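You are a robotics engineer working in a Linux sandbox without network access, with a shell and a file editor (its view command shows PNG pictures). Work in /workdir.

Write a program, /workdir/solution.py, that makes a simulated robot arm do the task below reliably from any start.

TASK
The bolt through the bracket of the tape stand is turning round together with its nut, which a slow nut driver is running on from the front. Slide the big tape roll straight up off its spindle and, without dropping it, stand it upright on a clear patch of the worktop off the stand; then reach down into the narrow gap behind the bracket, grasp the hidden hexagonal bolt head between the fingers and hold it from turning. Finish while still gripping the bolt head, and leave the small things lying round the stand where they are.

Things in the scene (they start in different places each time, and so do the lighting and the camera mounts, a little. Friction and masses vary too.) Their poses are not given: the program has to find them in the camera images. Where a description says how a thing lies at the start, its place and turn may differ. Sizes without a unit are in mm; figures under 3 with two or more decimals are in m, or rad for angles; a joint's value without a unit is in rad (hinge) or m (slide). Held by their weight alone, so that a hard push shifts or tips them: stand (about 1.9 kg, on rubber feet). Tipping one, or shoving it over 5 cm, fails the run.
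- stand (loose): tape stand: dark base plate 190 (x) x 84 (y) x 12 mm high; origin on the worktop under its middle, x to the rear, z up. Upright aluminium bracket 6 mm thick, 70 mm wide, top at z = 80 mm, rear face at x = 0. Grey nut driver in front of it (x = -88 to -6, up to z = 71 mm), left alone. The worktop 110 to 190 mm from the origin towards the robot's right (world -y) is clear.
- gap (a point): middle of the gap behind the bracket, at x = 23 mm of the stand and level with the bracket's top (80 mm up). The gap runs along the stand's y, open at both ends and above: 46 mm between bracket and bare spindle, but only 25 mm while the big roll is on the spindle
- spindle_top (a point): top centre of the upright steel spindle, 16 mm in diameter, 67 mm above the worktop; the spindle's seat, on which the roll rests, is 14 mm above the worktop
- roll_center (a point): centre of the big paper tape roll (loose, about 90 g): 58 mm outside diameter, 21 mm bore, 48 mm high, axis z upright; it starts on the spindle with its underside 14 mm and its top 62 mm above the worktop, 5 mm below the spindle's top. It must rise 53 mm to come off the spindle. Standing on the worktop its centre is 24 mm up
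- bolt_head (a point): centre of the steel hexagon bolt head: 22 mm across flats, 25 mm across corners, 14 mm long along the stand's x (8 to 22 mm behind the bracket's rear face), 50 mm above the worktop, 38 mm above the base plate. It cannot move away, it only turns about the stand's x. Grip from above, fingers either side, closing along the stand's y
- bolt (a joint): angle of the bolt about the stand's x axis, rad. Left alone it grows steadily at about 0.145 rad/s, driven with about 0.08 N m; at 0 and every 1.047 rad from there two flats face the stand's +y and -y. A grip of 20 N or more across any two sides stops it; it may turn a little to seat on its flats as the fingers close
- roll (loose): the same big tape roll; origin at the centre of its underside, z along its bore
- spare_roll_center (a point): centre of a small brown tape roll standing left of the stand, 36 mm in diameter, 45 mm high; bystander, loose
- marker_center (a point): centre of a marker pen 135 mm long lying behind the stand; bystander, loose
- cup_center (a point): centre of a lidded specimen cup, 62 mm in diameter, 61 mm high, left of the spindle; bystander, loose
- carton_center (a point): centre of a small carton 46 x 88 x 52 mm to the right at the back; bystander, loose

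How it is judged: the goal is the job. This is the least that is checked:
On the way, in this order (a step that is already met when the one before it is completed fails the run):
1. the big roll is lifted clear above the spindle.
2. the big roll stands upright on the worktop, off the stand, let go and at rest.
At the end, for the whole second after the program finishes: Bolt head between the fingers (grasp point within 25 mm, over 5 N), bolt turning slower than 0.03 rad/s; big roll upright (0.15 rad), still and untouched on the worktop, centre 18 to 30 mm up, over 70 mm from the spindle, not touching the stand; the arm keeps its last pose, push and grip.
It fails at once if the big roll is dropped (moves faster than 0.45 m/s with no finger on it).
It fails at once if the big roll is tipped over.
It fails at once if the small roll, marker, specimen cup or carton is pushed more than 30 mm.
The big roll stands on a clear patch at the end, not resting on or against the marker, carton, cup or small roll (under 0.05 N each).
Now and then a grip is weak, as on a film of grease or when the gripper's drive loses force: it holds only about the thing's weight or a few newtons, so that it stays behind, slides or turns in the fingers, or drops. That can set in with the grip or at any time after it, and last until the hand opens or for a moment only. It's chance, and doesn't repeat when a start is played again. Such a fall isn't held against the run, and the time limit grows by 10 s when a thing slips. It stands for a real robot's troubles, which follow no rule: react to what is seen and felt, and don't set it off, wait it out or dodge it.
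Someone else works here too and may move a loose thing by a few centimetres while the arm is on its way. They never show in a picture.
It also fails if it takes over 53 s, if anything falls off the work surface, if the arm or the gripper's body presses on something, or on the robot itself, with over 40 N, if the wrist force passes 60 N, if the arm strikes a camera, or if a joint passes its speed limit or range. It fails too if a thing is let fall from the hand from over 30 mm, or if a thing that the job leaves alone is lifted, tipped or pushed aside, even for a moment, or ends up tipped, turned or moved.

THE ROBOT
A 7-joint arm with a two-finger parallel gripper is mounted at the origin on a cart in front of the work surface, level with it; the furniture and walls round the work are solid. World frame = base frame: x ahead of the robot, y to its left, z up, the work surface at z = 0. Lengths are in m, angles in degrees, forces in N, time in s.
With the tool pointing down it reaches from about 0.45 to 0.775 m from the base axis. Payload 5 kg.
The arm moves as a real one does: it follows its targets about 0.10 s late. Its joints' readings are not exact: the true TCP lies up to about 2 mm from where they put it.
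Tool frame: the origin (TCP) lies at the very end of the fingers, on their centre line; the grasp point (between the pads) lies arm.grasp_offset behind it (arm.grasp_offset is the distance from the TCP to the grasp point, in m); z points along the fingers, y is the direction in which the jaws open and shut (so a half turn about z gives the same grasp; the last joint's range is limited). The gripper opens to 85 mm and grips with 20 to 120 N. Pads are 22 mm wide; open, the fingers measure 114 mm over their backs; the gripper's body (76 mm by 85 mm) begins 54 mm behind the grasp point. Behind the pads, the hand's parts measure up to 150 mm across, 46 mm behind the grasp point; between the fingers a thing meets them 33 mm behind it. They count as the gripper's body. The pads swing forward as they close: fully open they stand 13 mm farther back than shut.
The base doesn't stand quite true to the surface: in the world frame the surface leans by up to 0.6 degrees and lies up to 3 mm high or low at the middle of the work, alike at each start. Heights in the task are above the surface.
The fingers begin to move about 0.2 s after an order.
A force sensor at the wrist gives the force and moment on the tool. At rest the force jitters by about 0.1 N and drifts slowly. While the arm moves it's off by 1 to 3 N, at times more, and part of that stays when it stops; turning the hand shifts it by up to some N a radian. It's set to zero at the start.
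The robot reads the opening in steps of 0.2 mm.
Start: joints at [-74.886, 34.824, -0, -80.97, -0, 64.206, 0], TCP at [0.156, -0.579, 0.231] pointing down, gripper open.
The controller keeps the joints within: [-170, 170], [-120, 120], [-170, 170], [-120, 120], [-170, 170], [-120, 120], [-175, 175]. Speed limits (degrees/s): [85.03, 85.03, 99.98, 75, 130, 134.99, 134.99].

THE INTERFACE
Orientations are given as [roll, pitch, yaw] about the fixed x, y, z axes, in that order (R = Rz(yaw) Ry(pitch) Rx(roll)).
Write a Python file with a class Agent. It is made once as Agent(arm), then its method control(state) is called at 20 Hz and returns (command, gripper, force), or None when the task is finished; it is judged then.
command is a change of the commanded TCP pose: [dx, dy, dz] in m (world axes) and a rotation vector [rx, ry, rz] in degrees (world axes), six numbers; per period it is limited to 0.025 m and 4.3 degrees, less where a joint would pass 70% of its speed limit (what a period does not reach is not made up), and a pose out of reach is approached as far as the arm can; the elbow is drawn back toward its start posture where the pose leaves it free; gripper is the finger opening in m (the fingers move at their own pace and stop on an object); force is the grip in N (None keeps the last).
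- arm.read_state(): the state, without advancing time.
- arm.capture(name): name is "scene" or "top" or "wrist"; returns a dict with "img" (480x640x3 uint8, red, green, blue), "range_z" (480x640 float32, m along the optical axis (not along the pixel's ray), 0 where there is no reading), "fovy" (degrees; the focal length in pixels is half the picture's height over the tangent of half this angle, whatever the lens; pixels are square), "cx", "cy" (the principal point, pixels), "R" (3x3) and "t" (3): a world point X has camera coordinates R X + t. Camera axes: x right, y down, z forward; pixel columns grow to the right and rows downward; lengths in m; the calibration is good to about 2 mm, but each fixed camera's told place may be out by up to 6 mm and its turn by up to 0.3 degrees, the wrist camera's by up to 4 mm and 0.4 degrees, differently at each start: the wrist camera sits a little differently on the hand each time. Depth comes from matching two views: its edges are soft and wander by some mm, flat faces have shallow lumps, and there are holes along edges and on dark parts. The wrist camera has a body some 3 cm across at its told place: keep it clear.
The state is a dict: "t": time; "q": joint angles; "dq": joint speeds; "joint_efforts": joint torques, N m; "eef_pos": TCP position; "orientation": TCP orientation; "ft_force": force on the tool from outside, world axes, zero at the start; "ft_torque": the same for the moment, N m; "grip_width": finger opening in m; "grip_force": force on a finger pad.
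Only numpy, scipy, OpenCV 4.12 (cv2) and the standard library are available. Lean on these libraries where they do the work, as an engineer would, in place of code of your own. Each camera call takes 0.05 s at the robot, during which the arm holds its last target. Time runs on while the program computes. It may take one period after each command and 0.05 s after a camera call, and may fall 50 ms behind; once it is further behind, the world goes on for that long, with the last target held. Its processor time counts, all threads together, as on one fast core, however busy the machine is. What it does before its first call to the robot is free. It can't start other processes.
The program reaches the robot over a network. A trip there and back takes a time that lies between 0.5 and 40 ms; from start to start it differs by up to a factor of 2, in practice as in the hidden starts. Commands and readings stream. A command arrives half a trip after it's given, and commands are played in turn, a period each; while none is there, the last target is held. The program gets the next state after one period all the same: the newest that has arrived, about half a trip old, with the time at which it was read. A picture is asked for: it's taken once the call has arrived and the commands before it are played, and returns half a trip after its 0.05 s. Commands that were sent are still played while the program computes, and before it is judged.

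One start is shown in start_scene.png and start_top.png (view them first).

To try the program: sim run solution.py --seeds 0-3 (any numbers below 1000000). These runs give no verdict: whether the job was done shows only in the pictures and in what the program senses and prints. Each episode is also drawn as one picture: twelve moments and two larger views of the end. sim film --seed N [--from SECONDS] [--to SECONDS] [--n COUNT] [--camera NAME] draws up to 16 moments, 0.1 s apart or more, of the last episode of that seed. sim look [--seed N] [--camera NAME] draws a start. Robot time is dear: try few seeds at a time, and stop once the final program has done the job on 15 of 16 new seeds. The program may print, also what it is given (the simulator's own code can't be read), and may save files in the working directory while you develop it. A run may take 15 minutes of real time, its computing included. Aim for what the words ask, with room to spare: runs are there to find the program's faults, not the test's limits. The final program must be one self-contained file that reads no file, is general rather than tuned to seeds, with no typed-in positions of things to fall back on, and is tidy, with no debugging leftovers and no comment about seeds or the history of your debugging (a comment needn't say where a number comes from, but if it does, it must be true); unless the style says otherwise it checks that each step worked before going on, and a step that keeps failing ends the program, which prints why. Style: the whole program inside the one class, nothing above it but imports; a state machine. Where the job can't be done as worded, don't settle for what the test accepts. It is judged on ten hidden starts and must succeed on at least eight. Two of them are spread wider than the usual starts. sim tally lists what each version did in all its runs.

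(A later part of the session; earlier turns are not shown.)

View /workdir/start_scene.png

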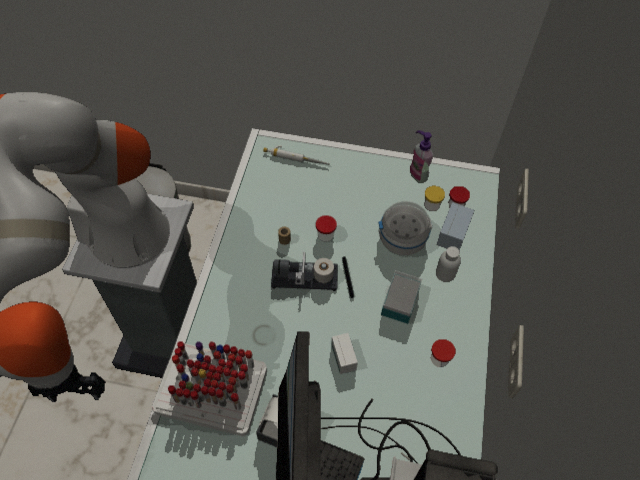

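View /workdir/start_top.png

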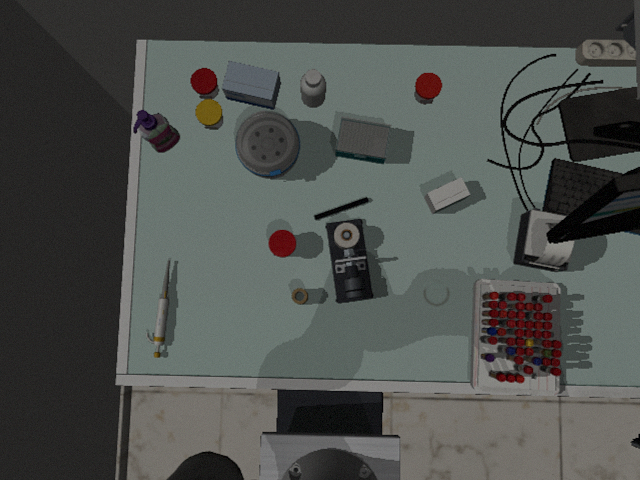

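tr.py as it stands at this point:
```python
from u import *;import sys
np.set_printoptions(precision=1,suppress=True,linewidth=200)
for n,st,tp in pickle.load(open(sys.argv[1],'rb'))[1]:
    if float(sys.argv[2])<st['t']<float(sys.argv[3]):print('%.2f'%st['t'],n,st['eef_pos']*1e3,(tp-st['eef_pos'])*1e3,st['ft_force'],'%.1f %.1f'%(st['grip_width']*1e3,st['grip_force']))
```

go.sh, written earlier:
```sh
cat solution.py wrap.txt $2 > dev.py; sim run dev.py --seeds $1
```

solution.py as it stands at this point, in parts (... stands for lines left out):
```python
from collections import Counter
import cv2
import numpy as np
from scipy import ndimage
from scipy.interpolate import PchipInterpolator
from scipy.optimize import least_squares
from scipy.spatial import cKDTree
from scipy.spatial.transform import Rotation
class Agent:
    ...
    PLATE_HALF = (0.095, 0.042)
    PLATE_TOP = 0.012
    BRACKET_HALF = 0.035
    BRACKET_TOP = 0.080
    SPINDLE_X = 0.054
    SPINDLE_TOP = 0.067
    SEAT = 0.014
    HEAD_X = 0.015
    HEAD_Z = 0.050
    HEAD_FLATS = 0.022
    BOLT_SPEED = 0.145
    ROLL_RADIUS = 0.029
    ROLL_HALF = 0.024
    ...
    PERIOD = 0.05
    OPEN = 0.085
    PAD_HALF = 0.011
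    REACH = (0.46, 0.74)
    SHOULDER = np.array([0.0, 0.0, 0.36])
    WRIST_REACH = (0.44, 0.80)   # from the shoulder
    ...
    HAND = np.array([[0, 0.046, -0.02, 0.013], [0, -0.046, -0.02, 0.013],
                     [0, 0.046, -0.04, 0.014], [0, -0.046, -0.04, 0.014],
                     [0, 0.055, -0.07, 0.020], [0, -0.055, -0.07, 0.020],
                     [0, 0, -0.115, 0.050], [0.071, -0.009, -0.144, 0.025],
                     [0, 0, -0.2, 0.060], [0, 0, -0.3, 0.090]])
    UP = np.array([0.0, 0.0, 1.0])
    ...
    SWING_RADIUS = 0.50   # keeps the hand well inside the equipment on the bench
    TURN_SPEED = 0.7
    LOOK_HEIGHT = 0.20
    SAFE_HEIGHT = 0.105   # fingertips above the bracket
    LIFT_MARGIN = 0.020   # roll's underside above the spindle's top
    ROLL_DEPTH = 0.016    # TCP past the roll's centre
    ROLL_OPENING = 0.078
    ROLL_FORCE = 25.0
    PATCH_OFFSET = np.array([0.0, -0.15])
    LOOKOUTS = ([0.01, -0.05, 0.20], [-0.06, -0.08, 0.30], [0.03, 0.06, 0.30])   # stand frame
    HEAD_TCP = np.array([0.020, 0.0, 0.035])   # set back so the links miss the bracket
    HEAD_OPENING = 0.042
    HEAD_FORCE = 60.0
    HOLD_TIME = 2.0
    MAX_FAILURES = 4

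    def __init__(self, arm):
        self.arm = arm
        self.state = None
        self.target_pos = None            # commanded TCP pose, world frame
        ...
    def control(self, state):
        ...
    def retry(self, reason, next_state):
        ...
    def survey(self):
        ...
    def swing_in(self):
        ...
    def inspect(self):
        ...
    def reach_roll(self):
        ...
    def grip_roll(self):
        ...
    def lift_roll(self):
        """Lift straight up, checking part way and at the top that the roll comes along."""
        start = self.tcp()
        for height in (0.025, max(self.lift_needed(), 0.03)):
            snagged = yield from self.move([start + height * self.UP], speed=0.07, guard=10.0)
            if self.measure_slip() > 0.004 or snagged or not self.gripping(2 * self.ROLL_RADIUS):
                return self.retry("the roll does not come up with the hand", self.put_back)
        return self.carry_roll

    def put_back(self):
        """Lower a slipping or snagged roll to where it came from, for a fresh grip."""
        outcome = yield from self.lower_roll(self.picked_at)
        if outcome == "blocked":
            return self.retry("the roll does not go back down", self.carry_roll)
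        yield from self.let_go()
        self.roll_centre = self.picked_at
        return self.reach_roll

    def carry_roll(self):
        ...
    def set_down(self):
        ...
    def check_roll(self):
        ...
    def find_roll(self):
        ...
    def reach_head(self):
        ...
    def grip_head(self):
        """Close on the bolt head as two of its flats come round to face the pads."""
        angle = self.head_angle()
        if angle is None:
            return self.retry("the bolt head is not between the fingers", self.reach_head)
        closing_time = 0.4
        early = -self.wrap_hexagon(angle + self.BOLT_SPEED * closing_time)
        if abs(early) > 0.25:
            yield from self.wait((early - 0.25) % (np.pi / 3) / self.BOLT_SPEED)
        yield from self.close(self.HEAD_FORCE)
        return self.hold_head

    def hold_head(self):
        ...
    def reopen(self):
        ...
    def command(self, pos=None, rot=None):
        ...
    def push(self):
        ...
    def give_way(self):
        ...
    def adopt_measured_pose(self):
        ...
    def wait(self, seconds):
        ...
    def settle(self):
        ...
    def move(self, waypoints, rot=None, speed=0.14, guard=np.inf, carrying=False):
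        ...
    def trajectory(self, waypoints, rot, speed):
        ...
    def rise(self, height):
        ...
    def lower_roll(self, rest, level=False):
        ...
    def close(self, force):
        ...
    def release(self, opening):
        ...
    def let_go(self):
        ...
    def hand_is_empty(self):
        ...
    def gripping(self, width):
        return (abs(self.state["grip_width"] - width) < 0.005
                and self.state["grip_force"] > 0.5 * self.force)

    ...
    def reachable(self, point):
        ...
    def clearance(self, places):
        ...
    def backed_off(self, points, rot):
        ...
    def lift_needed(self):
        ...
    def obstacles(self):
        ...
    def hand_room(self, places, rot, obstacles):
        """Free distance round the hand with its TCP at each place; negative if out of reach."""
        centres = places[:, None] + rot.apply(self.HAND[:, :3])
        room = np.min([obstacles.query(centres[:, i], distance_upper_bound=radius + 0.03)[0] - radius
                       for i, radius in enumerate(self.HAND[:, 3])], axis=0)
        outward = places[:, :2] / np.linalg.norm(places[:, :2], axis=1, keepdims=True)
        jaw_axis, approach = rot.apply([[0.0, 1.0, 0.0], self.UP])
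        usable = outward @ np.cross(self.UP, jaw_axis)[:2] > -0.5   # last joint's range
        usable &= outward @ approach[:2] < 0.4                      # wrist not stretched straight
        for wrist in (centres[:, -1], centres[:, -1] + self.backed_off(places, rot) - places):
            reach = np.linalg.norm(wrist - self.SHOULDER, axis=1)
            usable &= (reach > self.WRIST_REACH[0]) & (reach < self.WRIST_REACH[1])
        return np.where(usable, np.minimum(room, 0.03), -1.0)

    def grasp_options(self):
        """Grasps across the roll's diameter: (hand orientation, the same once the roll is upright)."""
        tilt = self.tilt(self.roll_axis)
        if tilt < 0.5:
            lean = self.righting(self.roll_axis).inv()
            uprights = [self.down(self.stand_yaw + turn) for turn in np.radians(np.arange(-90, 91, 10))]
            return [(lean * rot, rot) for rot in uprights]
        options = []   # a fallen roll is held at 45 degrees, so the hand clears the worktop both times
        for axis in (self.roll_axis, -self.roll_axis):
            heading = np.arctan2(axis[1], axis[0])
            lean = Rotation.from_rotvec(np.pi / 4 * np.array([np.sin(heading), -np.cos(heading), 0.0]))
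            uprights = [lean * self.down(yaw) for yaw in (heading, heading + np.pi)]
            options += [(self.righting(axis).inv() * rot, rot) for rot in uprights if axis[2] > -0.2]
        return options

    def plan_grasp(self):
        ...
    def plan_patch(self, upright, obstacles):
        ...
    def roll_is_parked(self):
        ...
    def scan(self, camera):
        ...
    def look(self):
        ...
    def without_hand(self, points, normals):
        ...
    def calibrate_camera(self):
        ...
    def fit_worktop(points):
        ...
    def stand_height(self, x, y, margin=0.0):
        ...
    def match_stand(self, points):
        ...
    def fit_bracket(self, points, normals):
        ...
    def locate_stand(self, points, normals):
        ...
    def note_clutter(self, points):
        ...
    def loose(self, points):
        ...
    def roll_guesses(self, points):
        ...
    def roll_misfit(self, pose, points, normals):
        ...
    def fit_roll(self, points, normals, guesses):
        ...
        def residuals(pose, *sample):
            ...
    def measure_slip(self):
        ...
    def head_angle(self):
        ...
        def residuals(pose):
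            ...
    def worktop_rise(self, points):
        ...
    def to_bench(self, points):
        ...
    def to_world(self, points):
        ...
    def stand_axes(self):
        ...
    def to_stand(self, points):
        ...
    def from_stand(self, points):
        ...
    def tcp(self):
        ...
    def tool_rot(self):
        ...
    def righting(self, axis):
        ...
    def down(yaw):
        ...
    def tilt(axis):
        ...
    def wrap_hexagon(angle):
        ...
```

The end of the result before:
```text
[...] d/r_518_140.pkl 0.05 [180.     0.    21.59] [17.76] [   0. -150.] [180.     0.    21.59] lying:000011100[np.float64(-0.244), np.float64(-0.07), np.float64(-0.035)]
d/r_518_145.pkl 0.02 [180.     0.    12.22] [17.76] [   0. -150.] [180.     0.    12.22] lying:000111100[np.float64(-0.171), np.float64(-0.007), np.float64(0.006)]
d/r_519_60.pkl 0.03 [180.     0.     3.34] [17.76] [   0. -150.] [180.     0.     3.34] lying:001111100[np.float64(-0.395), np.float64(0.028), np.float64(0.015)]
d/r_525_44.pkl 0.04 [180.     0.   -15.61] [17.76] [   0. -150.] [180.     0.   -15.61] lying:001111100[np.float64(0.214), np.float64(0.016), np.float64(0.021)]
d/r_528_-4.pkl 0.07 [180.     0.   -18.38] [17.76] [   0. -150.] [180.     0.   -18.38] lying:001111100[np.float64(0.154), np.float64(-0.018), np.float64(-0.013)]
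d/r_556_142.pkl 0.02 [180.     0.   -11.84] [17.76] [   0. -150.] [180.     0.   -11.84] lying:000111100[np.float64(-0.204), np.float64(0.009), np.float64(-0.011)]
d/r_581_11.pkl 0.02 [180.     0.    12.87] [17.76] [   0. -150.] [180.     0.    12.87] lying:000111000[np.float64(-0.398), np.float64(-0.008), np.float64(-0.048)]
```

```bash
cd /workdir; python3 - <<'E'
s=open('solution.py').read()
i=s.index("        options = []   # a fallen");j=s.index("        return options")
s=s[:i]+'''        options = []   # a fallen roll is held aslant, so the hand clears the worktop both times
        for axis in (self.roll_axis, -self.roll_axis):
            heading = np.arctan2(axis[1], axis[0])
            hinge = np.array([np.sin(heading), -np.cos(heading), 0.0])
            uprights = [Rotation.from_rotvec(slant * hinge) * self.down(yaw)
                        for slant in np.radians([45, 62]) for yaw in (heading, heading + np.pi)]
            options += [(self.righting(axis).inv() * rot, rot) for rot in uprights if axis[2] > -0.2]
'''+s[j:]
s=s.replace('''        for wrist in (centres''','''        usable &= np.min(centres[..., 2] - self.HAND[:, 3], axis=1) > 0.005
        for wrist in (centres''')
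s=s.replace('> 0.5 * self.force','> 0.7 * self.force')
open('solution.py','w').write(s)
E
cat > drop.txt <<'E'

_B2=Agent
class Agent(_B2):
    k=0
    def control(s,st):
        r=super().control(st)
        if s.last=='carry_roll' or s.k: s.k+=1
        if r and 9<=s.k<12: return r[0],.066,r[2]
        return r
E
sh go.sh 3-4 drop.txt
```

```text
seed 3: ran (23.58 s, 0.27 s of it while the program computed)
  peaks (forces smoothed over 0.04 s; joint_speed as a share of its limit): {'wrist_N': 8.12, 'joint_speed': 0.43}
  printed:
    0.0 survey [ 156.5 -579.2  231.3] F [0. 0. 0.] w 85.5 g 0
    0.1 swing_in [ 156.5 -579.2  226.1] F [ 0.1 -0.1  0.2] w 85.5 g 0
         bracket True [519.6  60.2] 4.1 [-3.1  0.2]
    3.8 reach_roll [547.9  57.  203.9] F [-0.6 -0.5 -0.3] w 84.9 g 0
         bracket True [519.1  60.7] 4.3 [-0.6  0.4]
         roll True [572.4  64.8  37.7] rel [ -1.1   0.7 -67.5] tilt 0.1
    7.5 grip_roll [572.4  64.8  21.7] F [-0.5 -0.2 -0.5] w 78.1 g 0
         roll True [572.4  65.   37.7] rel [-0.   0.2 15.8] tilt 0.1
    8.2 lift_roll [572.4  64.8  21.9] F [-1.2 -0.4  2.3] w 56.8 g 26
         roll True [572.3  65.   62.6] rel [ 0.   0.3 15.7] tilt 0.1
         roll True [572.4  65.  110.9] rel [ 0.1  0.2 15.7] tilt 0.2
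    10.3 carry_roll [572.3  64.8  95.2] F [-0.5 -0.4 -1.6] w 56.8 g 27
    11.6 s: the roll slipped out of the hand; trying again
    11.6 find_roll [568.2 -51.9  89.1] F [-0.6 -0.  -0.6] w 0.9 g 0
         bracket True [518.7  58.7] 4.3 [-0.4 -2. ]
         roll True [580.  -24.2  23.3] rel [  47.1  -35.8 -176.6] tilt 0.2
    13.9 reach_head [532.9  11.6 199.9] F [-0.1  0.  -0.6] w 78.1 g 0
         bracket True [519.4  60.8] 4.0 [0.7 2.1]
         hex t=17.08 0.412
    17.1 grip_head [539.4  62.2  35.1] F [-0.1  0.3 -0.1] w 42.0 g 0
         hex t=20.18 -0.231
    20.2 hold_head [539.4  62.4  35.4] F [-0.7  1.   1.8] w 21.5 g 59
         hex t=22.23 -0.227
    22.2 s: the roll stands aside and the bolt head is held
    22.2 END [539.4  62.4  35.4] F [-0.6  1.1  1.5] w 21.5 g 59
    d/r_519_60.pkl [0.2 1.4 0. ]
seed 4: ran (21.02 s, 0.25 s of it while the program computed)
  peaks (forces smoothed over 0.04 s; joint_speed as a share of its limit): {'wrist_N': 7.83, 'joint_speed': 0.45}
  printed:
    0.0 survey [ 156.5 -579.2  231.3] F [0. 0. 0.] w 85.5 g 0
    0.1 swing_in [ 156.4 -579.2  236.1] F [-0.   0.  -0.1] w 85.5 g 0
         bracket True [528.3  -4.9] -18.8 [ 0.6 -0.4]
    3.5 reach_roll [550.2 -10.  200.6] F [ 0.5 -0.1  0.2] w 84.9 g 0
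         bracket True [528.2  -5. ] -18.5 [-0.1 -0.1]
         roll True [578.8 -22.1  37.5] rel [ -0.6   0.2 -67.9] tilt 0.1
    7.2 grip_roll [578.8 -22.2  21.5] F [ 0.7 -0.1  0.5] w 78.1 g 0
         roll True [578.5 -22.3  37.6] rel [-0.3 -0.1 15.5] tilt 0.2
    7.9 lift_roll [578.7 -22.1  22.1] F [-0.1 -0.   2.5] w 57.7 g 26
         roll True [578.5 -22.2  62.5] rel [-0.1 -0.  15.5] tilt 0.3
         roll True [578.6 -22.2 110.8] rel [-0.1 -0.1 15.5] tilt 0.3
    9.9 carry_roll [578.8 -22.1  95.2] F [ 0.4 -0.2 -0.8] w 57.7 g 27
    11.2 s: the roll slipped out of the hand; trying again
    11.2 find_roll [ 538.5 -135.    82. ] F [ 0.4 -0.   0.2] w 0.9 g 0
         bracket True [527.4  -5.7] -18.6 [-0.8 -0.8]
         roll True [ 552.5 -107.5   23.2] rel [  30.6  -52.  -176.5] tilt 0.1
    13.6 reach_head [521.9 -55.5 199.7] F [ 0.5  0.  -0.2] w 78.1 g 0
         bracket True [528.2  -4.5] -18.2 [0.8 1.2]
         hex t=16.76 -0.066
    16.8 grip_head [547.2 -10.7  35.4] F [0.7 0.1 0.1] w 42.0 g 0
         hex t=17.61 -0.019
    17.6 hold_head [547.2 -10.5  35.6] F [0.7 1.3 1.9] w 20.5 g 58
         hex t=19.67 -0.039
    19.7 s: the roll stands aside and the bolt head is held
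    19.7 END [547.2 -10.5  35.6] F [0.7 1.2 1.5] w 20.5 g 59
    d/r_528_-4.pkl [0.8 1.  0. ]
seed 3 drawn, picture: /workdir/pics/film_20_3.png
seed 4 drawn, picture: /workdir/pics/film_20_4.png
2 run
```

```bash
cd /workdir; python3 - <<'E'
s=open('solution.py').read()
i=s.index("        closing_time = 0.4");j=s.index("        yield from self.close(self.HEAD_FORCE)")
s=s[:i]+'''        past_flats = self.wrap_hexagon(angle + self.BOLT_SPEED * self.CLOSING_TIME)
        delay = -past_flats % (np.pi / 3) / self.BOLT_SPEED
        if abs(past_flats) > 0.06 and self.state["t"] + delay < self.LATEST_GRIP:
            yield from self.wait(delay)
'''+s[j:]
s=s.replace("    HOLD_TIME =","    CLOSING_TIME = 0.4    # from the order until the pads meet the head\n    LATEST_GRIP = 46.0    # after this there is no time to wait for the flats\n    HOLD_TIME =")
open('solution.py','w').write(s)
E
sed 's/9<=s.k<12/5<=s.k<8/' drop.txt > drop2.txt
cat > lie.txt <<'E'

_B2=Agent
class Agent(_B2):
    k=0
    def carry_roll(s):
        if s.k: return (yield from super().carry_roll())
        s.k=1
        yield from s.move([s.from_stand([.05,-.12,.1])],s.down(-.9))
        yield from s.move([s.from_stand([.03,-.13,.1])],s.down(-.9)*Rotation.from_euler('y',-1.0))
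        yield from s.move([s.from_stand([.03,-.13,.035])])
        yield from s.let_go()
        return s.find_roll
E
cat > slide.txt <<'E'

_B2=Agent
class Agent(_B2):
    k=0
    def control(s,st):
        r=super().control(st)
        if s.last=='lift_roll' or s.k: s.k+=1
        if r and 2<=s.k<4: return r[0],.060,r[2]
        return r
E
F='/^ +[0-7]\.. |printed|drawn/d'
sh go.sh 5 drop2.txt | sed -E "$F"; sh go.sh 8 lie.txt| sed -E "$F"; sh go.sh 9 slide.txt| sed -E "$F"
```

```text
seed 5: ran (41.2 s, 0.33 s of it while the program computed)
  peaks (forces smoothed over 0.04 s; joint_speed as a share of its limit): {'wrist_N': 17.1, 'joint_speed': 0.69}
         bracket True [428.7 122.2] -9.9 [-0.3  0.2]
         bracket True [428.1 122.4] -9.4 [-0.6  0.2]
         roll True [480.5 113.1  37.5] rel [ -1.4   0.2 -67.8] tilt 0.1
         roll True [480.  113.2  37.6] rel [-0.5  0.1 15.8] tilt 0.1
    8.3 lift_roll [480.5 113.1  21.8] F [-0.6 -0.7  2.6] w 56.2 g 26
         roll True [480.  113.1  62.5] rel [-0.5  0.1 15.8] tilt 0.3
         roll True [480.1 113.2 110.9] rel [-0.4  0.1 15.8] tilt 0.3
    10.8 carry_roll [480.5 113.1  95.1] F [ 0.5 -0.5 -1.3] w 56.2 g 27
    11.8 s: the roll slipped out of the hand; trying again
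    11.8 find_roll [465.5  23.9  94.5] F [-0.5 -0.4 -0.1] w 0.9 g 0
         bracket True [428.2 120.4] -8.9 [ 0.1 -2. ]
         roll True [472.1  44.4  29.5] rel [  18.1  -31.1 -170.4] tilt 14.8
    14.1 reach_roll [453.9  75.5 199.9] F [-0.1 -0.4 -0.2] w 78.1 g 0
         bracket False [428.2 120.4] -8.9 [0. 0.]
         roll True [470.6  45.3  29.6] rel [  1.6  20.6 -76.6] tilt 14.5
    17.5 grip_roll [471.3  49.4  14.2] F [-0.1 -0.5 -0. ] w 78.1 g 0
         roll True [470.4  45.7  29.6] rel [-1.  -3.7 15.1] tilt 14.6
    18.3 lift_roll [471.3  49.4  14.4] F [ 0.1 -0.6  2.9] w 58.1 g 26
         roll True [470.5  45.5  54.3] rel [-0.9 -4.  15. ] tilt 14.5
         roll True [470.4  45.5 114.5] rel [-1.  -3.9 15. ] tilt 14.6
    20.0 carry_roll [471.4  49.5  99.4] F [ 0.1 -1.  -1. ] w 58.1 g 27
         roll True [438.3 -29.8  79. ] rel [-0.3 -0.1 15.6] tilt 0.3
    22.8 set_down [438.6 -29.8  63.4] F [-0.  -0.2 -1.1] w 58.1 g 27
         roll True [438.2 -29.5  39.2] rel [-0.3 -0.  15.6] tilt 0.3
         roll True [438.1 -29.6  26.1] rel [-0.4 -0.  15.6] tilt 0.3
         roll True [438.3 -29.6  23.5] rel [-0.3  0.  15.6] tilt 0.3
    25.5 check_roll [438.6 -29.7   7.9] F [-2.  -1.4  6. ] w 58.1 g 27
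         roll True [438.3 -30.7  23.3] rel [ -0.5  -1.2 -81.3] tilt 0.2
    26.8 reach_head [438.8 -29.4 104.6] F [-0.1 -0.2  0.2] w 78.1 g 0
         bracket True [428.3 122.1] -9.9 [0.1 1.7]
         hex t=30.40 0.03
    30.4 grip_head [448.  118.8  35.2] F [ 0.1  0.1 -0.2] w 42.0 g 0
         hex t=37.80 -0.021
    37.8 hold_head [448.1 119.   35.4] F [-0.1  1.4  2.2] w 20.5 g 58
         hex t=39.85 -0.016
    39.9 s: the roll stands aside and the bolt head is held
    39.9 END [448.1 119.   35.4] F [-0.2  1.5  1.5] w 20.5 g 59
    d/r_428_122.pkl [2.6 2.1 0. ]
1 run
seed 8: stopped at 53.00 s: out of time (53.0 s, 0.75 s of it while the program computed)
  peaks (forces smoothed over 0.04 s; joint_speed as a share of its limit): {'wrist_N': 8.02, 'joint_speed': 0.7}
         bracket True [518.8 144.8] 12.8 [-0.7 -1.6]
         bracket True [518.4 145.9] 13.2 [-0.4  1. ]
         roll True [570.9 157.9  37.5] rel [ -0.5   1.  -67.8] tilt 0.2
         roll True [570.7 157.7  37.5] rel [-0.2 -0.1 15.5] tilt 0.1
    8.6 lift_roll [571.  157.9  22.1] F [ 0.3 -0.1  2.8] w 57.5 g 26
         roll True [570.8 157.6  62.4] rel [-0.2 -0.2 15.5] tilt 0.2
         roll True [570.8 157.7 110.8] rel [-0.1 -0.1 15.5] tilt 0.1
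    10.8 carry_roll [571.  157.9  95.4] F [ 0.8  0.5 -0.5] w 57.5 g 27
    19.6 find_roll [618.2 -47.9 104.8] F [ 0.3  0.3 -0.6] w 78.1 g 0
         bracket True [519.  144.2] 14.3 [ 0.5 -1.6]
         roll True [598.6 -11.8  28.1] rel [  59.1 -111.2 -172. ] tilt 90.0
    22.3 reach_roll [539.6  99.4 200.1] F [ 0.7  0.1 -0.1] w 78.1 g 0
         bracket False [519.  144.2] 14.3 [0. 0.]
         bracket False [517. 142.] 16.0 [0. 0.]
         roll True [595.9 -10.9  28.4] rel [-25.3  35.1 -79.7] tilt 89.8
    27.1 grip_roll [591.7  -4.7  14.3] F [ 0.5 -0.1 -0.2] w 78.1 g 0
    29.3 s: no firm grip on the roll; trying again
    29.3 reach_roll [618.2 -44.9 104.9] F [ 0.1  0.2 -0.3] w 78.1 g 0
         bracket False [519.  144.2] 14.3 [0. 0.]
         bracket False [518.9 139.3] 12.0 [0. 0.]
         roll True [594.7 -11.5  28.4] rel [-23.4  33.  -76.7] tilt 89.9
    31.9 grip_roll [590.6  -5.3  14.3] F [ 0.3 -0.2 -0.5] w 78.1 g 0
    34.1 s: no firm grip on the roll; trying again
    34.1 reach_roll [617.  -45.1 104.9] F [ 0.  -0.  -0.5] w 78.1 g 0
         bracket False [519.  144.2] 14.3 [0. 0.]
         bracket False [521.2 138.7] 12.0 [0. 0.]
         roll True [593.5 -12.2  28.5] rel [-23.7  33.2 -76.5] tilt 90.0
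    36.7 grip_roll [589.3  -6.   14.4] F [ 0.  -0.2 -0.2] w 78.1 g 0
         roll True [592.9 -11.6  28.6] rel [ 3.4 -5.5 13.8] tilt 89.9
    37.5 lift_roll [589.4  -6.1  14.8] F [ 0.4 -1.2  2. ] w 57.7 g 26
         roll True [592.8 -11.7  53.3] rel [ 3.3 -5.5 13.8] tilt 90.0
         roll True [592.9 -11.6 125.4] rel [ 3.4 -5.5 13.7] tilt 89.9
    39.3 carry_roll [589.5  -6.1 111.7] F [ 0.1 -0.1 -1.3] w 57.7 g 27
         roll True [529.  -45.7  78.2] rel [ 6.1 12.5  6.5] tilt 0.5
    45.2 set_down [523.  -58.2  71.8] F [ 0.3  0.6 -0.4] w 57.7 g 27
         roll True [529.  -45.8  39.1] rel [ 6.1 12.5  6.5] tilt 0.4
         roll True [528.9 -45.8  26.1] rel [ 6.1 12.5  6.5] tilt 0.4
         roll True [528.9 -45.8  23.8] rel [ 6.1 12.5  6.5] tilt 0.4
    47.9 check_roll [522.8 -58.3  17.3] F [0.1 1.2 1.3] w 57.7 g 27
         roll True [529.5 -45.   23. ] rel [ -66.7 -134.4  -80.8] tilt 0.8
    49.9 reach_head [596.2  89.5 103.8] F [0.2 0.9 0. ] w 78.1 g 0
1 run
seed 9: ran (32.78 s, 0.35 s of it while the program computed)
  peaks (forces smoothed over 0.04 s; joint_speed as a share of its limit): {'wrist_N': 10.11, 'joint_speed': 0.43}
         bracket True [582.2  10.8] 12.8 [-0.2 -0.7]
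         bracket True [581.4  11.8] 13.2 [-0.9  1.1]
         roll True [633.8  24.3  37.7] rel [ -1.    1.6 -67.3] tilt 0.1
         roll True [633.6  24.1  37.8] rel [-0.2 -0.2 15.9] tilt 0.1
    8.2 lift_roll [633.8  24.3  21.9] F [-1.1 -0.2  2.7] w 57.9 g 26
         roll True [633.6  24.   43.9] rel [-0.2 -0.2 -2.9] tilt 0.1
    9.3 s: the roll does not come up with the hand; trying again
         roll True [633.5  24.2  43.9] rel [-0.3 -0.1 -2.9] tilt 0.0
         roll True [633.5  24.2  43.9] rel [-0.2 -0.1 -2.9] tilt 0.0
    9.3 put_back [633.7  24.3  46.8] F [ 0.1  0.3 -1.5] w 57.0 g 27
         roll True [633.5  24.1  39.7] rel [-0.3 -0.1 -2.9] tilt 0.1
         roll True [633.5  24.1  37.8] rel [-0.3 -0.1 -2.8] tilt 0.0
    12.2 reach_roll [633.8  24.3 104.9] F [-0.   0.1 -0.4] w 78.1 g 0
         bracket True [581.2  11.8] 13.2 [-0.2 -0. ]
         roll True [633.9  23.4  37.8] rel [  0.4  -0.8 -67.2] tilt 0.1
    14.4 grip_roll [633.9  23.4  21.7] F [-0.   0.1 -0.7] w 78.1 g 0
         roll True [633.7  23.3  37.8] rel [-0.1 -0.1 15.9] tilt 0.1
    15.2 lift_roll [633.9  23.5  22. ] F [-0.8 -0.   2.5] w 57.9 g 26
         roll True [633.8  23.5  62.5] rel [-0.1  0.  15.8] tilt 0.1
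         roll True [633.9  23.4 110.8] rel [-0.1 -0.1 15.8] tilt 0.2
    16.7 carry_roll [633.9  23.5  95. ] F [-0.3 -0.2 -1.7] w 57.9 g 27
         roll True [ 581.5 -138.2   79.7] rel [-0.  -0.2 15.8] tilt 0.2
    18.3 set_down [ 581.5 -138.    63.9] F [-0.5  0.2 -1.3] w 57.9 g 27
         roll True [ 581.1 -137.7   39. ] rel [-0.1  0.1 15.8] tilt 0.1
         roll True [ 581.3 -138.2   25.9] rel [-0.1  0.1 15.8] tilt 0.2
         roll True [ 581.5 -138.4   23.5] rel [ 0.1 -0.1 15.9] tilt 0.3
    20.9 check_roll [ 581.4 -138.2    7.6] F [-1.2  0.4  4.5] w 57.9 g 27
         roll True [ 581.8 -139.3   23.4] rel [  0.4  -1.  -81.4] tilt 0.1
    22.2 reach_head [ 581.4 -138.3  104.8] F [-0.2  0.2 -0.5] w 78.1 g 0
         bracket True [581.5  11.4] 12.7 [ 0.3 -0.4]
         hex t=25.77 -0.437
    25.8 grip_head [601.   15.8  35. ] F [-0.2 -0.2 -0.2] w 42.0 g 0
         hex t=29.33 -0.027
    29.3 hold_head [601.   16.1  35.3] F [-1.1  1.8  1.6] w 20.5 g 59
         hex t=31.38 -0.032
    31.4 s: the roll stands aside and the bolt head is held
    31.4 END [600.9  16.2  35.3] F [-1.   2.   1.5] w 20.5 g 59
    d/r_581_11.pkl [-0.3  2.7  0. ]
1 run
```

```bash
cd /workdir; cp lie.txt lie2.txt; cat >> lie2.txt <<'E'
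    def control(s,st):
        if st['t']>30: s.running=None
        return super().control(st)
E
sh go.sh 8 lie2.txt | tail -12; python3 tr.py $(ls -t d/r_* | head -1) 26.5 28.8
```

```text
         bracket False [520.3 137.6] 12.0 [0. 0.]
         roll True [595.8 -11.2  28.4] rel [-25.6  35.4 -79.7] tilt 89.9
    27.0 grip_roll [591.6  -4.9  14.3] F [0.1 0.1 0. ] w 78.1 g 0
         roll True [595.3 -10.5  28.6] rel [ 3.6 -5.6 13.8] tilt 89.9
    27.8 lift_roll [591.7  -4.9  14.8] F [ 0.6 -1.2  2.7] w 57.7 g 26
         roll True [595.4 -10.5  53.3] rel [ 3.5 -5.6 13.8] tilt 89.9
         roll True [595.3 -10.6 125.4] rel [ 3.5 -5.6 13.8] tilt 90.0
    29.6 carry_roll [591.8  -5.  111.7] F [ 0.2 -0.2 -0.9] w 57.7 g 27
    30.0 END [591.7  -5.1 111.6] F [ 0.1 -0.8 -0.5] w 57.7 g 27
    d/r_519_143.pkl [-0.9 -0.4  0. ]
seed 8 drawn, picture: /workdir/pics/film_24_8.png
1 run
26.51 reach_roll [595.7 -11.4  27.5] [-2.1  3.4 -7.5] [ 1.3  1.3 -0.2] 78.1 0.0
26.56 reach_roll [594.9 -10.1  24.7] [-1.9  3.  -6.7] [-0.8  0.5 -0.6] 78.1 0.0
26.61 reach_roll [594.2  -9.   22.2] [-1.6  2.6 -5.9] [ 0.1  0.3 -1.3] 78.1 0.0
26.66 reach_roll [593.6  -8.   19.9] [-1.4  2.3 -5. ] [-0.   0.9 -0.4] 78.1 0.0
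26.71 reach_roll [593.   -7.   17.9] [-1.1  1.8 -4.1] [0.8 1.  0.1] 78.1 0.0
26.76 reach_roll [592.5  -6.3  16.2] [-0.8  1.3 -3. ] [-0.1  0.8 -0.1] 78.1 0.0
26.81 reach_roll [592.2  -5.7  14.9] [-0.5  0.8 -1.9] [ 0.3  1.4 -0.2] 78.1 0.0
26.86 reach_roll [591.9  -5.3  14. ] [-0.2  0.4 -1. ] [ 0.4  0.9 -0.8] 78.1 0.0
26.91 reach_roll [591.7  -5.   13.4] [-0.1  0.2 -0.4] [-0.2  0.7 -0.4] 78.1 0.0
26.96 reach_roll [591.7  -5.   13.2] [-0.   0.1 -0.1] [ 0.1  0.1 -0.1] 78.1 0.0
27.01 grip_roll [591.6  -4.9  13.1] [ 0.  0. -0.] [0.1 0.1 0. ] 78.1 0.0
27.06 grip_roll [591.7  -4.9  13. ] [-0.  0. -0.] [-0.1  0.  -0.2] 78.1 0.0
27.11 grip_roll [591.7  -4.9  13. ] [-0.  0. -0.] [ 0.3 -0.2  0.2] 78.1 0.0
27.16 grip_roll [591.6  -4.8  13. ] [ 0. -0. -0.] [ 0.3  0.1 -0. ] 78.1 0.0
27.21 grip_roll [591.6  -4.9  13. ] [ 0.  0. -0.] [ 0.3 -0.  -0. ] 78.1 0.0
27.26 grip_roll [591.7  -4.8  13. ] [-0.  0. -0.] [-0.1  0.  -0. ] 72.3 0.0
27.31 grip_roll [591.6  -4.9  13. ] [0. 0. 0.] [ 0.   0.2 -0.1] 65.3 0.0
27.36 grip_roll [591.7  -4.9  13. ] [-0.  -0.   0.1] [ 3.1 -4.5 15.6] 58.3 23.2
27.41 grip_roll [591.8  -5.   13.2] [-0.1  0.1 -0.1] [ 0.4 -2.   6.1] 57.7 25.4
27.46 grip_roll [591.8  -4.9  13.3] [-0.1  0.1 -0.1] [ 0.4 -1.8  5.2] 57.7 25.5
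27.51 grip_roll [591.8  -5.   13.3] [-0.1  0.1 -0.1] [ 0.4 -1.4  4.4] 57.7 25.6
27.56 grip_roll [591.8  -5.   13.3] [-0.1  0.1 -0.1] [ 0.5 -1.4  3.9] 57.7 25.7
27.61 grip_roll [591.8  -4.9  13.3] [-0.1  0.  -0.1] [ 0.6 -1.2  3.4] 57.7 25.8
27.66 grip_roll [591.8  -5.   13.3] [-0.1  0.1 -0.1] [ 0.5 -1.2  3.3] 57.7 25.9
27.71 grip_roll [591.8  -4.9  13.3] [-0.1  0.1 -0.1] [ 0.4 -1.4  3. ] 57.7 25.9
27.76 lift_roll [591.7  -4.9  13.3] [-0.1  0.   1. ] [ 0.6 -1.2  2.7] 57.7 26.0
27.86 lift_roll [591.7  -5.   13.4] [-0.1  0.1  3.8] [ 0.6 -0.5  0.3] 57.7 26.5
27.91 lift_roll [591.6  -4.9  13.9] [0.  0.  7.3] [ 0.1 -0.3 -1.7] 57.7 26.8
27.96 lift_roll [591.6  -4.9  15.5] [ 0.1 -0.  10.3] [-0.6  0.2 -2.1] 57.7 26.8
28.01 lift_roll [591.6  -4.9  18.3] [ 0.2 -0.  12.1] [-0.5  1.4 -2.7] 57.7 26.8
28.06 lift_roll [591.6  -4.9  22.2] [ 0.1 -0.  12.2] [-0.9 -0.2 -1.6] 57.7 26.8
28.11 lift_roll [591.7  -4.9  26.6] [ 0.1 -0.  10.7] [-0.7 -0.1 -1.3] 57.7 26.8
28.16 lift_roll [591.7  -5.   30.8] [0.  0.  7.6] [ 0.  -0.5 -0.1] 57.7 26.8
28.21 lift_roll [591.8  -5.   34.3] [-0.1  0.   4. ] [ 0.5 -0.2  0.7] 57.7 26.8
28.26 lift_roll [591.9  -5.   36.7] [-0.1  0.1  1.7] [ 0.1  0.3 -0.2] 57.7 26.8
28.31 lift_roll [591.9  -5.   37.8] [-0.1  0.   0.6] [ 0.3 -0.1 -0.5] 57.7 26.8
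28.36 lift_roll [591.9  -5.   38.2] [-0.1  0.   0.6] [-0.  0. -1.] 57.7 26.8
28.46 lift_roll [591.8  -5.   38.3] [-0.   0.   1.9] [-0.   0.2 -1.2] 57.7 26.8
28.51 lift_roll [591.7  -4.9  38.6] [0.  0.  3.8] [ 0.3  0.3 -2.1] 57.7 26.8
28.56 lift_roll [591.7  -4.9  39.4] [0.1 0.  5.9] [ 0.3 -0.  -2.2] 57.7 26.8
28.61 lift_roll [591.7  -4.9  40.9] [0.1 0.  7.8] [ 0.5  0.3 -1.9] 57.7 26.8
28.66 lift_roll [591.7  -4.9  43.1] [ 0.1 -0.   9.6] [ 0.6  0.6 -2.4] 57.7 26.8
28.71 lift_roll [591.7  -4.9  46. ] [ 0.1  0.  11.1] [-0.3  0.5 -2.1] 57.7 26.8
28.76 lift_roll [591.7  -4.9  49.5] [ 0.1 -0.  12.3] [ 0.2 -0.8 -1.9] 57.7 26.8
```

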